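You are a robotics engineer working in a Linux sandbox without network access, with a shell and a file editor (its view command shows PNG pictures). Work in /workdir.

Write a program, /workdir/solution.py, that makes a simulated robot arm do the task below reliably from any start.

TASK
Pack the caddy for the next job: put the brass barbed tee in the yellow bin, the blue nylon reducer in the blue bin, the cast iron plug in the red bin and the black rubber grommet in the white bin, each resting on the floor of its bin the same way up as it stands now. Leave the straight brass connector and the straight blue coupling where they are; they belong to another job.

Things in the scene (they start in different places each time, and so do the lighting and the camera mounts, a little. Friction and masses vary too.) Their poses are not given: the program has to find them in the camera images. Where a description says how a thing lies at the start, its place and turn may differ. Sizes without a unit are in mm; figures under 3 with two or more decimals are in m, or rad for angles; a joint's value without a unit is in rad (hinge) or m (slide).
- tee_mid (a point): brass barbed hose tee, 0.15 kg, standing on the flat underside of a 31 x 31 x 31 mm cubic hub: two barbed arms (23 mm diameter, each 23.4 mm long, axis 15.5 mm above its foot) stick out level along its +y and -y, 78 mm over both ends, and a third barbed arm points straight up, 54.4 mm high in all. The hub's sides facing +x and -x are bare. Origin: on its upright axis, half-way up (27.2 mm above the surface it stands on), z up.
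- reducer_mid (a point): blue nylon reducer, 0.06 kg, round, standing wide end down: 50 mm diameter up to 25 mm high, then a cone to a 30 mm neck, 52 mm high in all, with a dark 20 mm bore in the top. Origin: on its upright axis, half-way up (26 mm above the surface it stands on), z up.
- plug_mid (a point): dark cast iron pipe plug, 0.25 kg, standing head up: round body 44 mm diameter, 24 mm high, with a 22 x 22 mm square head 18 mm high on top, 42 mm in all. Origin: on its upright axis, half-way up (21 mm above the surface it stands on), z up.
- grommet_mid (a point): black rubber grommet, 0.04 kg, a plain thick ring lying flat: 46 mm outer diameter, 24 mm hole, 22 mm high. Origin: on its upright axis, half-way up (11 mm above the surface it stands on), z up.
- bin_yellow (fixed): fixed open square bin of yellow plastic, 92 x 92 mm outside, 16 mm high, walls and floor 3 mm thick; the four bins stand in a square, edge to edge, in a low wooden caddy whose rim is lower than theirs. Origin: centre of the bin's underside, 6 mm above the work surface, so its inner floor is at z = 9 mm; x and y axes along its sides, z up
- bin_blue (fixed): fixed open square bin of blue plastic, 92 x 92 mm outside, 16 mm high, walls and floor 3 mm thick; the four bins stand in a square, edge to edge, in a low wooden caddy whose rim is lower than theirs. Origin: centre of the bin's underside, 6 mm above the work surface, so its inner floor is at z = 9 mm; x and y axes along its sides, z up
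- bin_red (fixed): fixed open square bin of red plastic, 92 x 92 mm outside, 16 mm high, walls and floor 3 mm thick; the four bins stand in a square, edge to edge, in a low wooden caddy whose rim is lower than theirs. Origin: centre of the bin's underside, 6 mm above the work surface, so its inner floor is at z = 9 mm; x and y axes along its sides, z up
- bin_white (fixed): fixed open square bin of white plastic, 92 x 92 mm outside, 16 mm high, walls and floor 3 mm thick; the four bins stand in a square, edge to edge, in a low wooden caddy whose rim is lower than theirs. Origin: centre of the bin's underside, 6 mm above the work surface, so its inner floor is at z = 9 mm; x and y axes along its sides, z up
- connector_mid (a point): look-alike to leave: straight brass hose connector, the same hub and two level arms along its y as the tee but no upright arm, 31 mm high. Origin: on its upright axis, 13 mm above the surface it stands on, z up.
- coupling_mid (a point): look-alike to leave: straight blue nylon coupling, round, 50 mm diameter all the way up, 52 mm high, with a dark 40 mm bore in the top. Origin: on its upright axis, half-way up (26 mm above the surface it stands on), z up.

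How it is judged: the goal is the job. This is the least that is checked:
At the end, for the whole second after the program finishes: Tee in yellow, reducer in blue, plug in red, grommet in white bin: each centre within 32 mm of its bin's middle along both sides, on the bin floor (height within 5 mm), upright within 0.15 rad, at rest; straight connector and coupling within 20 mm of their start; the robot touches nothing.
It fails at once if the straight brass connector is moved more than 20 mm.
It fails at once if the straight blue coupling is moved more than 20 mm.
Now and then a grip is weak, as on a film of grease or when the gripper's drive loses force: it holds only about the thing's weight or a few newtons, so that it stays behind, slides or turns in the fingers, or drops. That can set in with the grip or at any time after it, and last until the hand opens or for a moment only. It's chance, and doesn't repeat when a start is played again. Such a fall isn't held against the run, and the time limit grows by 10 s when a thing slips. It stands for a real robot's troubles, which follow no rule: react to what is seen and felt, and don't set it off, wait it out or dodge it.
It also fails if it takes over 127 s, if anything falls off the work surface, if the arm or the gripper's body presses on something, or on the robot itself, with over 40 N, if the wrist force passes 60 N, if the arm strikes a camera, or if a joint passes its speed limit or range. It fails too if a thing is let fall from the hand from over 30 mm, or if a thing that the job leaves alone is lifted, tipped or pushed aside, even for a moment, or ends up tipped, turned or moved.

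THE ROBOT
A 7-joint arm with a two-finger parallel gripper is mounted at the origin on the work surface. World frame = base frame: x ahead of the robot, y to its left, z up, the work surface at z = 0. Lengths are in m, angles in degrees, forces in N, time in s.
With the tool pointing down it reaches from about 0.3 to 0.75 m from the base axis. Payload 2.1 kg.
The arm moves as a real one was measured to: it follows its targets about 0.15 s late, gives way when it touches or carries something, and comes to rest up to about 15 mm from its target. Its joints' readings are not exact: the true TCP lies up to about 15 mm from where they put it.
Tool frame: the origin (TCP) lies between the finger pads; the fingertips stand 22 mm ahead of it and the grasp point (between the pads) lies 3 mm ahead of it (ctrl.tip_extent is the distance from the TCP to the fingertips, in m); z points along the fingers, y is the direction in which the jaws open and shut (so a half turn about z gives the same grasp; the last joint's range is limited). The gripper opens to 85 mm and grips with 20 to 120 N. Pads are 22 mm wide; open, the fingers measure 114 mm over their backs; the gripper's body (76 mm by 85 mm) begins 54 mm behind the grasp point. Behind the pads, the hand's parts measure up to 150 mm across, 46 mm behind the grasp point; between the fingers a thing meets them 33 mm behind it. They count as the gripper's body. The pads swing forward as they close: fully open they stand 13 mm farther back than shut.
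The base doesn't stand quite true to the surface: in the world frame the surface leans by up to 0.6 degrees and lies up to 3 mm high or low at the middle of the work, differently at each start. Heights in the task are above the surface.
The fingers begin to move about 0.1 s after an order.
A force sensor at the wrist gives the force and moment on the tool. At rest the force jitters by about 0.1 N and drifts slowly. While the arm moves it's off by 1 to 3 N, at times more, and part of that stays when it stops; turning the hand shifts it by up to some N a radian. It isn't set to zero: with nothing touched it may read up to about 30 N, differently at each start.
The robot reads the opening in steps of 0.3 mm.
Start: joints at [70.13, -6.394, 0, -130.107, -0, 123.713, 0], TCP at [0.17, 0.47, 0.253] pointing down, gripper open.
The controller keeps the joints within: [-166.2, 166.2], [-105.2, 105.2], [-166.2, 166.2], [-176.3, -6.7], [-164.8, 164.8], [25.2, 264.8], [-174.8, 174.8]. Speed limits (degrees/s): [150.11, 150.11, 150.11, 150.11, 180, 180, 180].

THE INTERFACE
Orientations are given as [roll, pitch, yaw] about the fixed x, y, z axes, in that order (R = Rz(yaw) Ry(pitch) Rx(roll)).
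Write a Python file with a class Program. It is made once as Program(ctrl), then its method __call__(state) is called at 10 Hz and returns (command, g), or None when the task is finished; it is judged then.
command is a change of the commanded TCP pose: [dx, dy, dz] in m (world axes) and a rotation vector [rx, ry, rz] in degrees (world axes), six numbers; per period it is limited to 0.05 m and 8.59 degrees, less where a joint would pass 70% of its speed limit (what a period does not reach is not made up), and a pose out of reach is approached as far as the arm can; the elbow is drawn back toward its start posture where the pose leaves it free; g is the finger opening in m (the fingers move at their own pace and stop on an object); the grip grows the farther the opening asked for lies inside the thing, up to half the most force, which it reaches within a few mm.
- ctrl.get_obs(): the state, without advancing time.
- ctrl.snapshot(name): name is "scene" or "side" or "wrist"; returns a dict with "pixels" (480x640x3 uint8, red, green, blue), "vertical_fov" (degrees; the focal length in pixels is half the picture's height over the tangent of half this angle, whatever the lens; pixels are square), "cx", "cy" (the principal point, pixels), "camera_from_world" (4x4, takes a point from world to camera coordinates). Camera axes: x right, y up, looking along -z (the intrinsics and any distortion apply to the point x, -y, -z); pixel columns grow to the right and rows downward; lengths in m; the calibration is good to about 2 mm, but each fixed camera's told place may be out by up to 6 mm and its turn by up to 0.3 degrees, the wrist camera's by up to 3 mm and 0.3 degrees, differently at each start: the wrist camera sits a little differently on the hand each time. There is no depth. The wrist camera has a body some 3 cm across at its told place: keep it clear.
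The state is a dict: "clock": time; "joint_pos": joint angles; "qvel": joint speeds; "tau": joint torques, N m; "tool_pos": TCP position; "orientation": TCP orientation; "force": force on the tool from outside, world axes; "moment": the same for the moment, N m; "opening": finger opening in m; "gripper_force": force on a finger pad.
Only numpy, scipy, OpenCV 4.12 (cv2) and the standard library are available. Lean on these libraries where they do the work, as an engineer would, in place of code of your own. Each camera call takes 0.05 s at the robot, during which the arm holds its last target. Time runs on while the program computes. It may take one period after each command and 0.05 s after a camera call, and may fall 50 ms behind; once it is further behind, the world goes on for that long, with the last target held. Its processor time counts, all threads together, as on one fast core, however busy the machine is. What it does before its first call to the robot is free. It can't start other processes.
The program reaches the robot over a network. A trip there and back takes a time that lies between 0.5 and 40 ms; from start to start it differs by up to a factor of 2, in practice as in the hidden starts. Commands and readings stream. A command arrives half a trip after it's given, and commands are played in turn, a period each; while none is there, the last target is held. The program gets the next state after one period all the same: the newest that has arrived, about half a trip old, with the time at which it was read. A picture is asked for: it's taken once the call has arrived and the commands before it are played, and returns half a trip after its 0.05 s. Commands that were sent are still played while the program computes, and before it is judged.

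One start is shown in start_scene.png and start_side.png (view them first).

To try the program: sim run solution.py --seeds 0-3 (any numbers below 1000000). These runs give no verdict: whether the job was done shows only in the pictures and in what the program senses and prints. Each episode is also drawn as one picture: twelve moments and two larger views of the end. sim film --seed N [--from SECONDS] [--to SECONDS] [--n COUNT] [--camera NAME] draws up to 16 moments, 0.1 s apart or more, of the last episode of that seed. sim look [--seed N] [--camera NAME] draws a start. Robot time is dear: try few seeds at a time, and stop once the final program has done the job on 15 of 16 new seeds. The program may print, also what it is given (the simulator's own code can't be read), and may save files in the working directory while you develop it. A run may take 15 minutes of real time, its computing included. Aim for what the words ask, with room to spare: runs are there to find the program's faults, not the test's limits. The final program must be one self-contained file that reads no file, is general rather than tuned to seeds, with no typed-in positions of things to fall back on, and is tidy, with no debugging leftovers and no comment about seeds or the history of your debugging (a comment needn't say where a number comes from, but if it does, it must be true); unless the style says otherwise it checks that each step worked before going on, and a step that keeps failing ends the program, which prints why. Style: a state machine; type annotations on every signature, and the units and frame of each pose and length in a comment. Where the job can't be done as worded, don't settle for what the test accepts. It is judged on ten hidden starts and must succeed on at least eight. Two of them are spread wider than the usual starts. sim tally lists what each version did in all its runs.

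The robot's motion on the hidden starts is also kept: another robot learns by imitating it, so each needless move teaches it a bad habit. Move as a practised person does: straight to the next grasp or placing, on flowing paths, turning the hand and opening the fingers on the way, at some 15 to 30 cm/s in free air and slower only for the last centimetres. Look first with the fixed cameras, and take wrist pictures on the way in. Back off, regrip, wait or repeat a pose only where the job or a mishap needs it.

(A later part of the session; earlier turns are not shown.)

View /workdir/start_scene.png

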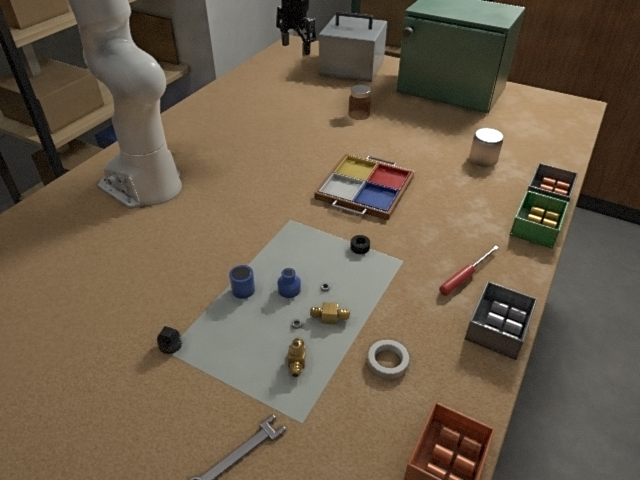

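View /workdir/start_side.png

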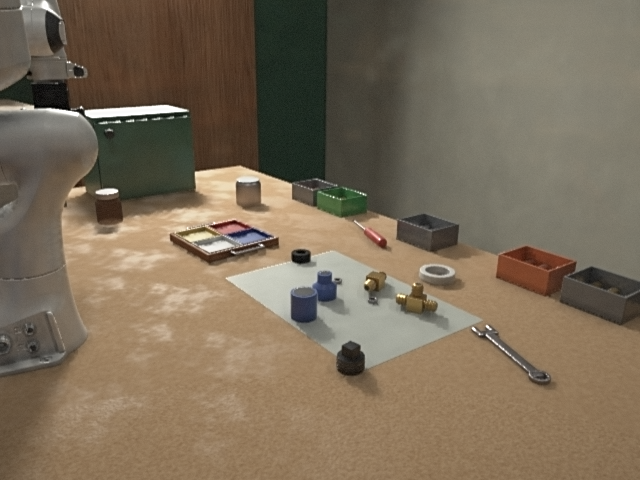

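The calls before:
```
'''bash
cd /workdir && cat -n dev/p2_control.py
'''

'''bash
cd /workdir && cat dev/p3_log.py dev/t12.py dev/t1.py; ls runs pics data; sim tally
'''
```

```text
     1	
     2	# ------------------------------------------------------------------------------------------- motion
     3	
     4	PERIOD = 0.1        # s between commands
     5	LAG = 0.19          # s by which the arm trails its target
     6	LEVER = 0.2         # m of travel that one rad of turning counts as
     7	TRAVEL_SPEED = 0.26  # m/s, level
     8	LIFT_SPEED = 0.18   # m/s, up and down
     9	ACCELERATION = 0.55  # m/s^2
    10	# The joints do not all lag alike, so the moving TCP is drawn off its path by DRIFT (s) times its
    11	# velocity. Rows and columns: away from the base, around the base, up. Fitted to recorded motion.
    12	DRIFT = np.array([[-0.026, 0.0, 0.06], [0.0, 0.04, 0.0], [0.029, 0.0, -0.012]])
    13	
    14	
    15	def tool_pose(stance: Array) -> Array:
    16	    """Tool frame in the world for a stance: TCP x, y, z (m, world), yaw and pitch (rad)."""
    17	    pose = make_pose(stance[:3])
    18	    pose[:3, :3] = Rotation.from_euler("xyz", (np.pi, stance[4], stance[3])).as_matrix()
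    19	    return pose
    20	
    21	
    22	def measured_pose(state: dict[str, Any]) -> Array:
    23	    """Tool frame in the world, as the joint readings give it."""
    24	    pose = make_pose(state["tool_pos"])
    25	    pose[:3, :3] = Rotation.from_euler("xyz", state["orientation"], degrees=True).as_matrix()
    26	    return pose
    27	
    28	
    29	def pursue(velocity: Array, way: Array, speed: float, arrival: float = 0.0) -> Array:
    30	    """Next velocity (m/s) that covers `way` (m) smoothly and ends at the speed `arrival` (m/s)."""
    31	    distance, change = float(np.linalg.norm(way)), ACCELERATION * PERIOD
    32	    braking = np.sqrt(1.5 * ACCELERATION * distance + (arrival + change / 3) ** 2) - change / 3
    33	    wanted = unit(way) * min(speed, braking, max(distance / PERIOD, arrival))
    34	    step = wanted - velocity
    35	    limit = change if np.dot(step, velocity) >= 0 else 1.6 * change
    36	    return velocity + unit(step) * min(float(np.linalg.norm(step)), limit)
    37	
    38	
    39	class Arm:
    40	    """Moves a reference stance smoothly and trims the command so that the real arm follows it."""
    41	
    42	    LEVEL = [0, 1, 3, 4]  # the entries of a stance that move together
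    43	    SCALE = np.array([1.0, 1.0, LEVER, LEVER])
    44	
    45	    def __init__(self, state: dict[str, Any]) -> None:
    46	        self.pose = measured_pose(state)  # tool frame in the world, as last read
    47	        self.stance = np.r_[self.pose[:3, 3], np.radians(state["orientation"][2]), 0.0]
    48	        self.level_velocity = np.zeros(4)  # m/s
    49	        self.climb = np.zeros(1)  # m/s
    50	        self.trim = np.zeros(6)  # shift (m) and rotation vector (rad), world, added to the stance
    51	        self.stray = np.zeros(3)  # m, world: where the TCP is, less where it should be by now
    52	        self.sent = tool_pose(self.stance)  # commanded tool frame in the world
    53	        self.times = [state["clock"] - PERIOD]  # s, at which each entry of `history` was the target
    54	        self.history = [np.r_[self.stance, self.trim]]
    55	
    56	    def sense(self, state: dict[str, Any], trimming: bool) -> None:
    57	        """Take in a reading and, if `trimming`, learn the sag and friction that hold the arm back."""
    58	        now = state["clock"]
    59	        self.times = [*self.times[-12:], max(now - PERIOD, self.times[-1]), now]
    60	        self.history = [*self.history[-12:], self.history[-1], np.r_[self.stance, self.trim]]
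    61	        earlier, due = np.array([np.interp((now - LAG - 0.15, now - LAG), self.times, column)
    62	                                 for column in np.transpose(self.history)]).T
    63	        self.pose = measured_pose(state)
    64	        expected = tool_pose(due)
    65	        self.stray = self.pose[:3, 3] - expected[:3, 3]
    66	        twist = Rotation.from_matrix(self.pose[:3, :3] @ expected[:3, :3].T).as_rotvec()
    67	        if trimming:
    68	            # A fast arm's error is mostly timing, so an axis learns only while it is slow.
    69	            rate = (due - earlier)[:5] / 0.15
    70	            level = np.linalg.norm(rate[self.LEVEL] * self.SCALE)
    71	            speed = np.full(6, level)
    72	            speed[2] = np.hypot(level, rate[2])
    73	            gain = 0.5 / (1 + (speed / 0.05) ** 2)
    74	            limit = np.repeat((0.04, 0.07), 3)  # m, rad
    75	            self.trim = np.clip(self.trim + gain * (due[5:] - np.r_[self.stray, twist] - self.trim),
    76	                                -limit, limit)
    77	
    78	    def way_to(self, goal: Array) -> Array:
    79	        """The level part of the way to a stance, with turning counted in m."""
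    80	        return (goal - self.stance)[self.LEVEL] * self.SCALE
    81	
    82	    def advance(self, way: Array, height: float, speed: float = LIFT_SPEED,
    83	                arrival: float = 0.0) -> None:
    84	        """One period along a level `way` (m) and toward TCP z = `height` (m, world)."""
    85	        self.level_velocity = pursue(self.level_velocity, way, TRAVEL_SPEED)
    86	        self.climb = pursue(self.climb, height - self.stance[2:3], speed, arrival)
    87	        self.stance[self.LEVEL] += self.level_velocity * PERIOD / self.SCALE
    88	        self.stance[2] += self.climb[0] * PERIOD
    89	
    90	    def hold(self) -> None:
    91	        """One period of coming to rest."""
    92	        self.advance(np.zeros(4), self.stance[2])
    93	
    94	    def yield_to_contact(self) -> None:
    95	        """Stop pressing: take the height at which the arm is held up as the reference."""
    96	        self.stance[2], self.climb[0] = self.pose[2, 3] - 0.001, 0.0
    97	
    98	    def command(self) -> Array:
    99	        """Change of the commanded TCP pose: shift (m) and rotation vector (degrees), world."""
   100	        wanted = tool_pose(self.stance)
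   101	        axes = make_pose((0, 0, 0), np.arctan2(self.stance[1], self.stance[0]))[:3, :3]
   102	        drift = axes @ DRIFT @ axes.T @ np.r_[self.level_velocity[:2], self.climb]
   103	        shift = wanted[:3, 3] - drift + self.trim[:3] - self.sent[:3, 3]
   104	        turn = (Rotation.from_rotvec(self.trim[3:])
   105	                * Rotation.from_matrix(wanted[:3, :3] @ self.sent[:3, :3].T)).as_rotvec()
   106	        shift = unit(shift) * min(np.linalg.norm(shift), 0.045)
   107	        turn = unit(turn) * min(np.linalg.norm(turn), 0.145)
   108	        self.sent[:3, 3] += shift
   109	        self.sent[:3, :3] = Rotation.from_rotvec(turn).as_matrix() @ self.sent[:3, :3]
   110	        return np.r_[shift, np.degrees(turn)]
   111	
   112	
   113	@dataclass
   114	class Leg:
   115	    """An arch from one place to the next. Heights are of the TCP (m, world z)."""
   116	
   117	    start: Array   # stance at which it began
   118	    leave: float   # level motion begins above this
   119	    cruise: float  # least height in mid-way, m above the goal
   120	    enter: float   # the hand must be over the goal by here, m above the goal
   121	    hang: float    # m from the TCP down to the lowest point of the hand and its load
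   122	    slack: float   # m by which the arm may be off to the side as it goes down
   123	
   124	    def follow(self, arm: Arm, goal: Array, obstacles: Array, cleared: bool) -> bool:
   125	        """Advance toward stance `goal` over the obstacles (m, world); True once lined up above it.
   126	
   127	        The last drop is the caller's, and it is only offered when `cleared`.
   128	        """
   129	        way = arm.way_to(goal)
   130	        left = float(np.linalg.norm(way))
   131	        if cleared and left < 0.006 and np.linalg.norm(arm.stray[:2]) < self.slack:
   132	            return True
   133	        shares = np.linspace(0, 1, 2 + int(left / 0.008))
   134	        path = arm.stance[:2] + shares[:, None] * way[:2]
   135	        beside = np.maximum(cdist(path, obstacles[:, :2]) - 0.042, 0)
   136	        needed = (obstacles[:, 2] + 0.02 + self.hang - 2.5 * beside).max(axis=1)
   137	        whole = max(float(np.linalg.norm(goal[:2] - self.start[:2])), 0.081)
   138	        top = goal[2] + self.cruise
   139	        arch = np.interp(left, (0, 0.08, whole), (goal[2] + self.enter, top, max(top, self.start[2])))
   140	        if left < 0.03 and arm.climb[0] <= 0 and cleared:
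   141	            arch = min(arch, arm.stance[2])
   142	        height = max(needed.max(), arch)
   143	        soon = arm.stance[2] + max(arm.climb[0], 0) * PERIOD
   144	        if soon < self.leave and np.linalg.norm(arm.stance[:2] - self.start[:2]) < 0.003:
   145	            way, height = 0 * way, max(height, self.leave + 0.005)
   146	        elif (needed > soon + 0.008).any():
   147	            way = way * shares[np.argmax(needed > soon + 0.008)]
   148	        arm.advance(way, height)
   149	        return False
   150	
   151	
   152	# ------------------------------------------------------------------------------------ state machine
   153	
   154	JAW_GAP = 0.010       # m between each pad and the part on the way down
   155	SQUEEZE = 0.0075      # m inside the part that the jaws are sent, which gives the full grip
   156	FIRM_GRIP = 15.0      # N on a pad
   157	CONTACT_FORCE = 3.5   # N that tell that a part stands on something
   158	BLOCKED_FORCE = 12.0  # N that tell that the hand has run into something
   159	MAX_PITCH = 1.05      # rad that the hand may lean before its body nears the bench
   160	MAX_TWIST = 2.75      # rad between the hand's yaw and the arm's heading; the last joint allows 3.05
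   161	MAX_TRIES = 6         # grasps of one part, and searches for it
   162	MAX_TICKS = 120       # periods in one state
   163	
   164	
   165	class State(Enum):
   166	    """What the robot is doing."""
   167	
   168	    SURVEY = auto()    # map the bench with the fixed cameras
   169	    CHOOSE = auto()    # pick the next part and its grasp
   170	    REACH = auto()     # arch over to it, measuring it with the wrist camera
   171	    DESCEND = auto()   # lower the open fingers around it
   172	    GRIP = auto()      # close, and check what is held
   173	    LOOSEN = auto()    # open again after a bad grip
   174	    CARRY = auto()     # arch over to its bin, measuring the caddy and the part in the hand
   175	    SET_DOWN = auto()  # lower it until the floor is felt
   176	    RELEASE = auto()   # open the fingers
   177	    WITHDRAW = auto()  # rise clear, and check that it stands in its bin
   178	    SEARCH = auto()    # look down on a part that is not where it should be
   179	    PARK = auto()      # come to rest above the caddy
   180	    DONE = auto()
   181	
   182	
   183	class Failure(Exception):
   184	    """A step keeps failing, so the program ends."""
   185	
   186	
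   187	@dataclass
   188	class Grasp:
   189	    """How a part is to be taken."""
   190	
   191	    yaw: float = 0.0    # rad, world, of the hand
   192	    lift: float = 0.0   # m by which the fingertips stay higher than usual, to clear a rim
   193	    room: float = 0.0   # m between the open hand and the nearest other thing
   194	    width: float = 0.0  # m between the pads once they hold
   195	
   196	    @property
   197	    def opening(self) -> float:
   198	        """Opening (m) for coming down around the part; narrower where room is short."""
   199	        return self.width + 2 * float(np.clip(JAW_GAP - (0.01 - self.room) / 2, 0.006, JAW_GAP))
   200	
   201	
   202	def lies(pose: Array) -> bool:
   203	    """Whether a part at `pose` (part frame in the world) is on its side."""
   204	    return bool(pose[2, 2] < 0.6)
   205	
   206	
   207	def heading(vector: Array) -> float:
   208	    """Direction (rad, world) of a vector (m, world), seen from above."""
   209	    return float(np.arctan2(vector[1], vector[0]))
   210	
   211	
   212	class Program:
   213	    """The job as a state machine: each handler does one period's work or names the next state."""
   214	
   215	    def __init__(self, ctrl: Any) -> None:
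   216	        self.ctrl = ctrl
   217	        self.handlers: dict[State, Callable[[], State | None]] = {
   218	            State.SURVEY: self.survey, State.CHOOSE: self.choose, State.REACH: self.reach,
   219	            State.DESCEND: self.descend, State.GRIP: self.grip, State.LOOSEN: self.loosen,
   220	            State.CARRY: self.carry, State.SET_DOWN: self.set_down, State.RELEASE: self.release,
   221	            State.WITHDRAW: self.withdraw, State.SEARCH: self.search, State.PARK: self.park}
   222	        self.state = State.SURVEY
   223	        self.ticks = 0  # periods spent in the state
   224	        # The robot
   225	        self.reading = ctrl.get_obs()
   226	        self.arm = Arm(self.reading)
   227	        self.lens = View.of(ctrl.snapshot("wrist"))
   228	        self.mount = np.linalg.inv(self.arm.pose) @ self.lens.camera  # camera frame in the tool frame
   229	        self.jaws = FULL_OPENING  # m, the opening asked for
   230	        self.forces: list[float] = []  # N, world z, the latest readings
   231	        self.free_force = 0.0  # N, world z, read while nothing is touched
   232	        # The map
   233	        self.caddy = Caddy(np.eye(4), {})
   234	        self.caddy_seen = False  # by the wrist camera
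   235	        self.parts: dict[Kind, Array] = {}  # part frames in the world, for all but a held part
   236	        self.clutter = np.zeros((0, 3))  # m, world: points on other things that lie about
   237	        self.ground = 0.0  # m, world z of the work surface where it was last measured
   238	        # The work
   239	        self.todo: list[Kind] = []
   240	        self.tries: Counter[tuple[Kind, str]] = Counter()
   241	        self.kind = TEE  # the part in work
   242	        self.grasp = Grasp()
   243	        self.held = np.eye(4)  # part frame in the tool frame
   244	        self.gripped = 0.0  # m, the opening read when the grip took hold
   245	        self.place_yaw = 0.0  # rad, world, of the hand when it sets the part down
   246	        self.stand: Array | None = None  # m, world: where a toppled part is to be stood up
   247	        self.sought = np.zeros(3)  # m, world: the point on the work surface where a lost part may be
   248	        self.leg = Leg(self.arm.stance.copy(), 0.0, 0.0, 0.0, 0.0, 0.0)
   249	        self.looks = 0  # wrist pictures taken on this leg
   250	        self.sightings = 0  # those of them in which the target was found
   251	
   252	    def __call__(self, state: dict[str, Any]) -> tuple[Array, float] | None:
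   253	        self.reading = state
   254	        self.forces = [*self.forces[-5:], float(state["force"][2])]
   255	        self.arm.sense(state, self.state not in (State.GRIP, State.LOOSEN, State.RELEASE))
   256	        try:
   257	            while self.state is not State.DONE:
   258	                if self.ticks > MAX_TICKS:
< truncated lines 259-444 >
...nd += shift[2]
   445	        if not self.caddy_seen:
   446	            self.caddy.pose = moved(self.caddy.pose, shift)
   447	
   448	    def measure_caddy(self, view: View, reach: float) -> bool:
   449	        """Correct the caddy, and what stands in it, by up to `reach` (m); False if it is not seen."""
   450	        old = self.caddy.pose
   451	        fit = refine_caddy(view, self.caddy, reach, (0.015, 0.002, 0, 0.04))
   452	        if fit.score < 1.2 or abs(fit.pose[2, 3] - old[2, 3]) > 0.014:
   453	            return False
   454	        for kind, pose in self.parts.items():
   455	            if self.caddy.distance(pose[:3, 3]) < 0:
   456	                self.parts[kind] = fit.pose @ np.linalg.inv(old) @ pose
   457	        self.place_yaw += wrap(yaw_of(fit.pose) - yaw_of(old))
   458	        self.caddy.pose, self.caddy_seen = fit.pose, True
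   459	        return True
   460	
   461	    def look_at_bin(self) -> None:
   462	        """If a picture is due, measure the part in the hand and, past it, the caddy."""
   463	        floor = self.caddy.floor(self.kind.bin_colour)
   464	        corner = floor - 0.045 * self.arm.pose[:3, 0]  # the bin's corner on the camera's side
   465	        if self.stand is not None or not self.look_is_due(self.place_stance(), corner):
   466	            return
   467	        view = self.wrist_view()
   468	        tool = self.tool_in(view)
   469	        held = find_in_hand(view, tool, self.kind, self.held)
   470	        if held is not self.held:
   471	            print(f"The {self.kind.name} has shifted in the fingers.")
   472	            self.held = held
   473	            self.leg.hang = self.hang()
   474	        view.hide(self.kind.shape, tool @ self.held, 12)
   475	        self.hide_others(view, 6)
   476	        self.sightings += self.measure_caddy(view, 0.012 if self.sightings else 0.027)
   477	        self.looks += 1
   478	
   479	    def pressing(self) -> float:
   480	        """Upward force (N) on the hand beyond what was read in free air."""
   481	        return self.forces[-1] - self.free_force
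   482	
   483	    def slipped(self) -> bool:
   484	        """Whether the jaws have closed on nothing, so that the part has left them."""
   485	        return self.reading["opening"] < self.gripped - 0.0025 and self.reading["gripper_force"] < 5
   486	
   487	    def start_search(self, reason: str, place: Array) -> State:
   488	        """Say what is amiss, and head for a view down on `place` (m, world)."""
   489	        print(f"The {self.kind.name} {reason}.")
   490	        self.count_try("find")
   491	        self.parts.pop(self.kind, None)
   492	        self.sought = np.r_[place[:2], self.ground]
   493	        self.jaws = max(self.jaws, self.grasp.opening)
   494	        self.begin_leg(max(self.ground + 0.1 - self.arm.stance[2], 0.0), 0.0, 0.0, TIP_EXTENT, 0.0)
   495	        return State.SEARCH
   496	
   497	    # States
   498	
   499	    def survey(self) -> State | None:
   500	        """Find the caddy, the six parts and the clutter."""
   501	        scene, side = View.of(self.ctrl.snapshot("scene")), View.of(self.ctrl.snapshot("side"))
   502	        caddy = find_caddy(scene) or find_caddy(side)
   503	        found = find_parts(scene, side, caddy) if caddy else {}
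   504	        if caddy is None or len(found) < len(TWIN):
   505	            if self.ticks >= 2:
   506	                raise Failure("the fixed cameras do not show the caddy and all six parts")
   507	            return None
   508	        self.caddy = caddy
   509	        self.parts = {kind: fit.pose for kind, fit in found.items()}
   510	        self.clutter = find_clutter(scene, self.parts)
   511	        self.todo = [kind for kind in self.parts if kind.bin_colour]
   512	        return State.CHOOSE
   513	
   514	    def choose(self) -> State | None:
   515	        """Clear the parts nearest the caddy first, but leave a hemmed-in one for later."""
   516	        if not self.todo:
   517	            return State.PARK
   518	        grasps = {kind: self.best_grasp(kind) for kind in self.todo}
   519	        self.kind = min(self.todo, key=lambda kind: self.caddy.distance(self.parts[kind][:3, 3])
   520	                        + 50 * max(0.01 - grasps[kind].room, 0))
   521	        return self.start_reach(grasps[self.kind], 0.105)
   522	
   523	    def start_reach(self, grasp: Grasp, cruise: float) -> State:
   524	        """Set off for a grasp of the part in work, `cruise` (m) above it in mid-way."""
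   525	        self.count_try("grasp")
   526	        self.grasp = grasp
   527	        top = apply(self.parts[self.kind], self.kind.shape.points)[:, 2].max()
   528	        enter = top + 0.008 + tip_reach(grasp.width) - self.grasp_stance(self.kind, grasp)[2]
   529	        self.begin_leg(0.0, cruise, enter, TIP_EXTENT, 0.007 if grasp.room > 0.015 else 0.004)
   530	        return State.REACH
   531	
   532	    def watch_part(self) -> bool:
   533	        """Look at the part in work if a picture is due; False if it proves to be its twin."""
   534	        top = apply(self.parts[self.kind], UP * self.kind.shape.height)
   535	        due = self.look_is_due(self.grasp_stance(self.kind, self.grasp), top)
   536	        return not due or self.look_at_part()
   537	
   538	    def reach(self) -> State | None:
   539	        """Go on until the hand is lined up over a part that the wrist camera has seen."""
   540	        if self.arm.pose[2, 3] > self.leg.start[2] - 0.03 or self.ticks > 3:
   541	            self.jaws = self.grasp.opening
   542	        if not self.watch_part():
   543	            return State.CHOOSE
   544	        goal = self.grasp_stance(self.kind, self.grasp)
   545	        if self.looks >= 3 and not self.sightings:
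   546	            return self.start_search("is not where it was seen", goal)
   547	        ready = self.sightings > 0 and self.reading["opening"] > self.grasp.opening - 0.004
   548	        if self.leg.follow(self.arm, goal, self.obstacles(but=self.kind), ready):
   549	            self.free_force = float(np.median(self.forces))
   550	            return State.DESCEND
   551	        return None
   552	
   553	    def descend(self) -> State | None:
   554	        """Go down; the jaws are sent just early enough to meet the part as the arm arrives."""
   555	        if not self.watch_part():
   556	            return State.CHOOSE
   557	        goal = self.grasp_stance(self.kind, self.grasp)
   558	        if self.pressing() > BLOCKED_FORCE:
   559	            self.arm.yield_to_contact()
   560	            return self.start_search("could not be reached: the fingers met something", goal)
   561	        error = self.arm.pose[:3, 3] - goal[:3]
   562	        if abs(error[2]) < 0.008 and np.linalg.norm(error[:2]) < 0.004 + 0.0002 * max(self.ticks - 12, 0):
   563	            return State.GRIP
   564	        self.arm.advance(self.arm.way_to(goal), goal[2], 0.14)
   565	        return None
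   566	
   567	    def grip(self) -> State | None:
   568	        """Close, and leave only with a firm hold at the expected width."""
   569	        self.jaws = self.grasp.width - SQUEEZE
   570	        opening = self.reading["opening"]
   571	        fits = abs(opening - (self.grasp.width - 0.001)) < 0.004  # the pads sink in a little
   572	        if fits and self.reading["gripper_force"] > FIRM_GRIP:
   573	            pose = self.parts.pop(self.kind)
   574	            self.held, self.gripped = np.linalg.inv(self.arm.pose) @ pose, opening
   575	            self.held[1, 3] = 0.0  # the jaws centre it
   576	            if lies(pose):
   577	                self.plan_standing_up()
   578	            else:
   579	                self.plan_placing()
   580	            return State.CARRY
   581	        if self.ticks > 8:
   582	            self.gripped = opening if fits else 0.0
   583	            return State.LOOSEN
   584	        goal = self.grasp_stance(self.kind, self.grasp)
   585	        self.arm.advance(self.arm.way_to(goal), goal[2])
   586	        return None
   587	
   588	    def loosen(self) -> State | None:
   589	        """Open; then grip afresh if the hold was only weak, or else look again."""
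   590	        self.jaws = self.grasp.opening
   591	        if self.ticks < 3 or self.reading["opening"] < self.jaws - 0.004:
   592	            self.arm.hold()
   593	            return None
   594	        if not self.gripped:
   595	            return self.start_search("was not between the fingers as expected", self.arm.stance)
   596	        print(f"The grip on the {self.kind.name} was weak.")
   597	        self.count_try("grasp")
   598	        return State.GRIP
   599	
   600	    def carry(self) -> State | None:
   601	        """Go on until the part is lined up over a bin that the wrist camera has seen."""
   602	        if self.slipped():
   603	            return self.start_search("slipped from the fingers", self.arm.pose[:3, 3])
   604	        self.look_at_bin()
   605	        if self.looks >= 5 and not self.sightings:
   606	            raise Failure("the wrist camera does not find the caddy")
   607	        ready = self.sightings > 0 or self.stand is not None
   608	        if self.leg.follow(self.arm, self.place_stance(), self.obstacles(), ready):
   609	            self.free_force = float(np.median(self.forces))
   610	            return State.SET_DOWN
   611	        return None
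   612	
   613	    def set_down(self) -> State | None:
   614	        """Go down, slowly at the end, until the part is felt to stand."""
   615	        if self.slipped():
   616	            return self.start_search("slipped from the fingers", self.arm.pose[:3, 3])
   617	        self.look_at_bin()
   618	        goal = self.place_stance()
   619	        above = self.arm.pose[2, 3] - goal[2]
   620	        if self.pressing() > (CONTACT_FORCE if above < 0.02 else BLOCKED_FORCE):
   621	            self.arm.yield_to_contact()
   622	            # A second early stop means that the part hangs lower than it seems, and so it stands.
   623	            if above < (0.025 if self.tries[self.kind, "lower"] else 0.0095) or self.stand is not None:
   624	                return State.RELEASE
   625	            print(f"The {self.kind.name} touched down too early.")
   626	            self.count_try("lower", 3)
   627	            self.begin_leg(0.015, 0.04, 0.04, self.hang(), 0.003)
   628	            return State.CARRY
   629	        if above < (-0.007 if self.stand is None else -0.015):
   630	            self.arm.yield_to_contact()  # it stands, and slippery fingers are sliding down it
   631	            return State.RELEASE
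   632	        way = self.arm.way_to(goal)
   633	        if self.arm.stance[2] > goal[2] + 0.005:
   634	            self.arm.advance(way, goal[2] + 0.003, 0.1, 0.03)
   635	        else:
   636	            self.arm.advance(way, goal[2] - 0.05, 0.03)
   637	        return None
   638	
   639	    def release(self) -> State | None:
   640	        """Open just enough to let go, so that the fingers keep clear of the bin's walls."""
   641	        self.jaws = self.grasp.width + (0.01 if self.stand is None else 2 * JAW_GAP)
   642	        if self.reading["opening"] < self.jaws - 0.007:
   643	            self.arm.hold()
   644	            return None
   645	        if self.stand is not None:
   646	            return self.start_search("had toppled and has been stood up", self.stand)
   647	        pose = self.arm.pose @ self.held
   648	        self.parts[self.kind] = make_pose((*pose[:2, 3], self.caddy.floor(self.kind.bin_colour)[2]),
   649	                                          yaw_of(pose))
   650	        return State.WITHDRAW
   651	
   652	    def withdraw(self) -> State | None:
   653	        """Rise, and take a picture of the part as soon as the fingertips are past it."""
   654	        kind, pose = self.kind, self.parts[self.kind]
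   655	        if self.arm.pose[2, 3] < pose[2, 3] + kind.shape.height + 0.01:
   656	            self.arm.advance(np.zeros(4), pose[2, 3] + 0.12)
   657	            return None
   658	        view = self.wrist_view()
   659	        rough = match(view, kind.shape, "", [pose], 0.015)
   660	        fit = refine(view, kind.shape, rough.pose, (0.005, 0.002, 0.02, 0.1))
   661	        if rough.score < 0.25 or fit.score < 0.45 or not self.caddy.holds(kind, fit.pose):
   662	            return self.start_search("is not seen to stand in its bin", pose[:3, 3])
   663	        self.parts[kind] = fit.pose
   664	        self.todo.remove(kind)
   665	        return State.CHOOSE
   666	
   667	    def search(self) -> State | None:
   668	        """Find the lost part from above; if it is not there, ask the fixed cameras where to look."""
   669	        kind = self.kind
   670	        goal = np.r_[self.sought + 0.14 * UP, self.arm.stance[3], 0.0]
   671	        if np.linalg.norm(self.arm.pose[:3, 3] - goal[:3]) > 0.012 or self.ticks < 8:
   672	            self.leg.follow(self.arm, goal, self.obstacles(), False)
   673	            return None
   674	        view = self.wrist_view()
   675	        self.hide_others(view, 4)
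   676	        if self.caddy.distance(self.sought) < 0:
   677	            self.measure_caddy(view, 0.02)
   678	        fit = find_fallen(view, kind, self.caddy, self.sought)
   679	        if fit.score < 0.33:
   680	            return self.start_search("is not in the wrist camera's view", self.likely_place())
   681	        self.parts[kind] = fit.pose
   682	        if self.caddy.holds(kind, fit.pose):
   683	            self.todo.remove(kind)
   684	            return State.CHOOSE
   685	        following = self.start_reach(self.best_grasp(kind), 0.09)
   686	        self.looks = 1
   687	        return following
   688	
   689	    def likely_place(self) -> Array:
   690	        """Where (m, world) the fixed cameras see the lost part's shape and colour best."""
   691	        kind, fits = self.kind, [Fit(make_pose(self.sought), 0.0)]
   692	        for name in ("scene", "side"):
   693	            view = View.of(self.ctrl.snapshot(name))
   694	            self.hide_others(view, 8)
   695	            view.hide(hand_shape(self.reading["opening"]), self.arm.pose, 10)
   696	            for spot in patches(view, kind.colour, 0.04, self.caddy.telling_colour(kind, MAP)):
   697	                guesses = [kind.shape.resting(np.r_[spot[:2], 0], yaw, tilt)
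   698	                           for yaw in np.arange(8) * np.pi / 4 for tilt in (0, np.pi / 2)]
   699	                fits.append(match(view, kind.shape, kind.colour, guesses, 0.025))
   700	        return max(fits, key=lambda fit: fit.score).pose[:3, 3]
   701	
   702	    def park(self) -> State | None:
   703	        """Finish the rise."""
   704	        if self.ticks and abs(self.arm.climb[0]) < 0.01:
   705	            return State.DONE
   706	        self.arm.advance(np.zeros(4), max(self.caddy.pose[2, 3] + 0.135, self.arm.stance[2]))
   707	        return None
```

```text


import pickle, os, time
class _Ctrl:
    def __init__(s,c,f): s.c,s.f=c,f; s.tip_extent=c.tip_extent
    def get_obs(s): return s.c.get_obs()
    def snapshot(s,n):
        r=s.c.snapshot(n); p=s.p
        if not hasattr(p,'held'): s.first=r;return r
        pickle.dump(('pic',n,r,dict(p.reading),p.state.name,p.kind.name,{k.name:v.copy() for k,v in p.parts.items()},p.caddy.pose.copy(),p.caddy.bins,p.held.copy(),p.mount.copy()),s.f); s.f.flush(); return r
_P=Program
class Program(_P):
    def __init__(s,c):
        os.makedirs('/workdir/runs',exist_ok=True)
        n=len(os.listdir('/workdir/runs'))
        while True:
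            try: s.f=open('/workdir/runs/r%03d.pkl'%n,'xb');break
            except FileExistsError: n+=1
        print('log r%03d'%n)
        w=_Ctrl(c,s.f); w.p=s; super().__init__(w)
    def __call__(s,st):
        r=super().__call__(st)
        pickle.dump(('tick',dict(st),s.state.name,s.kind.name,s.arm.stance.copy(),s.arm.trim.copy(),s.arm.stray.copy(),s.jaws,r),s.f); s.f.flush()
        return r
    def look_at_part(s):
        a=s.parts[s.kind].copy();n=s.sightings;r=super().look_at_part()
        print('  part',s.kind.name,((s.parts[s.kind]-a)[:3,3]*1e3).round(1),'%.2f %.2f'%(_L['match0'],_L['refine']),'own/twin',np.round(_L['m'][-2:],2),'' if s.sightings>n else 'MISSED');return r
    def wrist_view(s):
        _L['m']=[];return super().wrist_view()
    def measure_caddy(s,v,r):
        a=s.caddy.pose.copy();ok=super().measure_caddy(v,r);print('  caddy',((s.caddy.pose-a)[:3,3]*1e3).round(1),'%.1f'%_L['refine_caddy'],'inhand',np.round(_L['m'][:2],2),'' if ok else 'MISSED');return ok
    def start_reach(s,g,c):
        print('%.1f'%s.reading['clock'],s.kind.name,'yaw %.0f room %.0f lift %.0f'%(np.degrees(g.yaw),g.room*1e3,g.lift*1e3),(s.parts[s.kind][:3,3]*1e3).round(),'tilt %.0f'%np.degrees(np.arccos(min(1,s.parts[s.kind][2,2]))));return super().start_reach(g,c)
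    def set_down(s):
        r=super().set_down()
        if r is not None and r is not State.SEARCH: print('  contact',((s.arm.pose[:3,3]-s.place_stance()[:3])*1e3).round(1),'%.0f N'%s.pressing(),'held',(s.held[:3,3]*1e3).round(1))
        return r
    def withdraw(s):
        r=super().withdraw()
        if r is not None: p=_L['refine_pose'];print('  check',((p[:3,3]-s.caddy.floor(s.kind.bin_colour))*1e3).round(1),'tilt %.1f'%np.degrees(np.arccos(min(1,p[2,2]))),'%.2f %.2f'%(_L['m'][0],_L['refine']))
        return r
    def carry(s):
        r=super().carry()
        d=DROPS.get(s.kind.name)
        if d and r is None and s.stand is None:
            p=s.arm.pose[:3,3];left=np.linalg.norm(p[:2]-s.place_stance()[:2]);gone=np.linalg.norm(p[:2]-s.leg.start[:2])
            if (left<d if d>0 else gone>-d): print('  TEST DROP');del DROPS[s.kind.name];s.fake=3
        if s.fake>0 and r is None:
            s.fake-=1;s.jaws=s.grasp.width+.008 if s.fake else s.grasp.width-SQUEEZE
        return r
    fake=0
DROPS={}
_L={'m':[]}
def _wrap(name):
    f=globals()[name]
    def g(*a,**k):
        r=f(*a,**k);_L[name]=r.score;_L[name+'_pose']=r.pose
        if name=='match':
            if not _L['m']: _L['match0']=r.score
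            _L['m'].append(r.score)
        if name=='find_fallen': print('  fallen %.2f'%r.score,(r.pose[:3,3]*1e3).round(),'tilt %.0f'%np.degrees(np.arccos(min(1,r.pose[2,2]))))
        return r
    globals()[name]=g
for _n in ('match','refine','refine_caddy','find_fallen'): _wrap(_n)
import sys; sys.path.insert(0,'dev')
from t1 import *
from show import load
K={k.name:k for p in LOOK_ALIKES for k in p};ims=[]
for n in sys.argv[1:]:
  L=load(n)
  for i,e in enumerate(L):
    if e[0]!='pic' or e[1]!='wrist' or e[4]!='SEARCH': continue
    v=View.of(e[2]);tool=v.camera@np.linalg.inv(e[10]);v.hide(hand_shape(e[3]['opening']),tool,8);k=K[e[5]]
    for q,p in e[6].items(): v.hide(K[q].shape,p,4)
    s=[x for x in L[:i] if x[0]=='tick'][-1][4];near=s[:3]-(.14 if s[2]<.19 else .195)*UP
    c=Caddy(e[7],e[8])
    if c.distance(near)<0: c.pose=refine_caddy(v,c,.02,(.015,.002,0,.04)).pose
    t=time.process_time();f=find_fallen(v,k,c,near);tl=np.degrees(np.arccos(min(1,f.pose[2,2])))
    print(n,len(ims),k.name,'%.2f'%f.score,(f.pose[:3,3]*1e3).round(),'%.0f'%tl,'t %.2f'%(time.process_time()-t))
    u=np.clip(v.project(apply(f.pose,k.shape.middle)),(110,110),(530,370)).astype(int)
    im=draw(v,[('%d'%len(ims),k.shape.visible_edges(f.pose,v.eye)[0])],2,(u[0]-100,u[1]-100,u[0]+100,u[1]+100));ims.append(im)
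while len(ims)%5: ims.append(ims[0]*0)
cv2.imwrite('pics/w.png',np.vstack([np.hstack(ims[i:i+5]) for i in range(0,len(ims),5)]))
import sys,pickle,glob,time; sys.path.insert(0,'dev')
import p1_vision as V
from p1_vision import *
cv2.setNumThreads(1)
def draw(view,items,k=3,box=(130,120,470,420)):
    im=cv2.resize(np.uint8(view.rgb[...,::-1]),None,fx=k,fy=k,interpolation=cv2.INTER_CUBIC)
    for name,pts in items:
        uv=(view.project(pts)+.5)*k-.5
        for u,v in uv: cv2.circle(im,(int(round(u)),int(round(v))),0,(0,255,0),-1)
        cv2.putText(im,name,(int(uv[:,0].max()),int(uv[:,1].mean())),0,.5,(255,255,255),1)
    return im[box[1]*k:box[3]*k,box[0]*k:box[2]*k]
def rims(c,pose=None):
    sq=np.array([[-1,1,0],[1,1,0],[1,-1,0],[-1,-1,0]])*.046
    r=np.vstack([segment(a,b)[:,:3] for a,b in zip(sq,np.roll(sq,-1,0))])
    return [(k[0],apply(c.pose if pose is None else pose,r+(*m[:2],.022))) for k,m in c.bins.items()]
if __name__=='__main__':
  ims=[];res=[]
  om=V.measure;L=[]
  def m(a,b,kind,*r):
    f=om(a,b,kind,*r);L.append((kind,f));return f
  V.measure=m
  for f in sorted(glob.glob('data/start*.pkl'))[int(sys.argv[1]) if len(sys.argv)>1 else 0:]:
    d=pickle.load(open(f,'rb'));vs=[View.of(d[c]) for c in ('scene','side')];L.clear()
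    t=time.process_time();c=find_caddy(vs[0]);t1=time.process_time()
    if c is None: print(f,'NO CADDY');continue
    p=find_parts(*vs,c);t2=time.process_time()
    s=''
    for pair in LOOK_ALIKES:
        a,b=[p[k] for k in pair];n=lambda x,y:np.linalg.norm(x.pose[:2,3]-y.pose[:2,3])<.03
        sw=max([x.score for k,x in L if k is pair[0] and n(x,b)]+[0])+max([x.score for k,x in L if k is pair[1] and n(x,a)]+[0])
        ot=max([x.score for k,x in L if k in pair and not any(n(x,y) for y in p.values())]+[0])
        s+=' | %.2f %.2f swap-margin %.2f other %.2f'%(a.score,b.score,a.score+b.score-sw,ot)
    P=np.array([x.pose[:2,3] for x in p.values()]);D=np.linalg.norm(P[:,None]-P,axis=-1)+np.eye(len(P))
    print(f[-7:-4],'%.2f %.2f cad %.1f'%(t1-t,t2-t1,refine_caddy(vs[0],c,.008,(.02,0,0,.1)).score),s,'gap %.0f'%(D.min()*1e3))
    ims.append(draw(vs[0],rims(c)+[(k.name[:4],k.shape.visible_edges(x.pose,vs[0].eye)[0]) for k,x in p.items()],2))
  while len(ims)%9: ims.append(ims[0]*0)
  for j in range(0,len(ims),9): cv2.imwrite(f'pics/d{j//9}.png',np.vstack([np.hstack(ims[j+i:j+i+3]) for i in (0,3,6)]))
data:
start000.pkl
start001.pkl
start002.pkl
start003.pkl
start004.pkl
start005.pkl
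start006.pkl
start007.pkl
start008.pkl
start009.pkl
start010.pkl
start011.pkl
start012.pkl
start013.pkl
start014.pkl
start015.pkl
tour.pkl

pics:
d0.png
d1.png
f.png
film_17_0.png
film_18_0.png
film_22_1.png
film_22_2.png
film_22_3.png
film_22_4.png
film_25_5.png
film_25_6.png
film_25_7.png
film_27_10.png
film_27_9.png
look_1.png
look_2.png
m_scene0.png
m_scene1.png
m_side0.png
m_side1.png
part_0_10.png
r0.png
w.png
z.png

runs:
r000.pkl
r001.pkl
r002.pkl
r003.pkl
r004.pkl
r005.pkl
r006.pkl
r007.pkl
r008.pkl
r009.pkl
version 1, dev/grab.py: 16 runs, on seeds 0-15; peak wrist force 0 N, highest fall 0 mm, largest shift of a thing to be left alone 0 mm
version 2, dev/tour.py: 1 runs, on seeds 0; peak wrist force 3 N, highest fall 0 mm, largest shift of a thing to be left alone 0 mm
version 3, dev/try.py: 1 runs, on seeds 0; peak wrist force 12 N, highest fall 0 mm, largest shift of a thing to be left alone 0 mm
version 4, dev/try.py: 4 runs, on seeds 1-4; peak wrist force 14 N, highest fall 0 mm, largest shift of a thing to be left alone 0 mm
version 5, dev/try.py: 3 runs, on seeds 5-7; peak wrist force 20 N, highest fall 1 mm, largest shift of a thing to be left alone 0 mm
version 6, dev/try.py: 2 runs, on seeds 9-10; peak wrist force 25 N, highest fall 48 mm, largest shift of a thing to be left alone 0 mm
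The program as it stands hasn't run.
```

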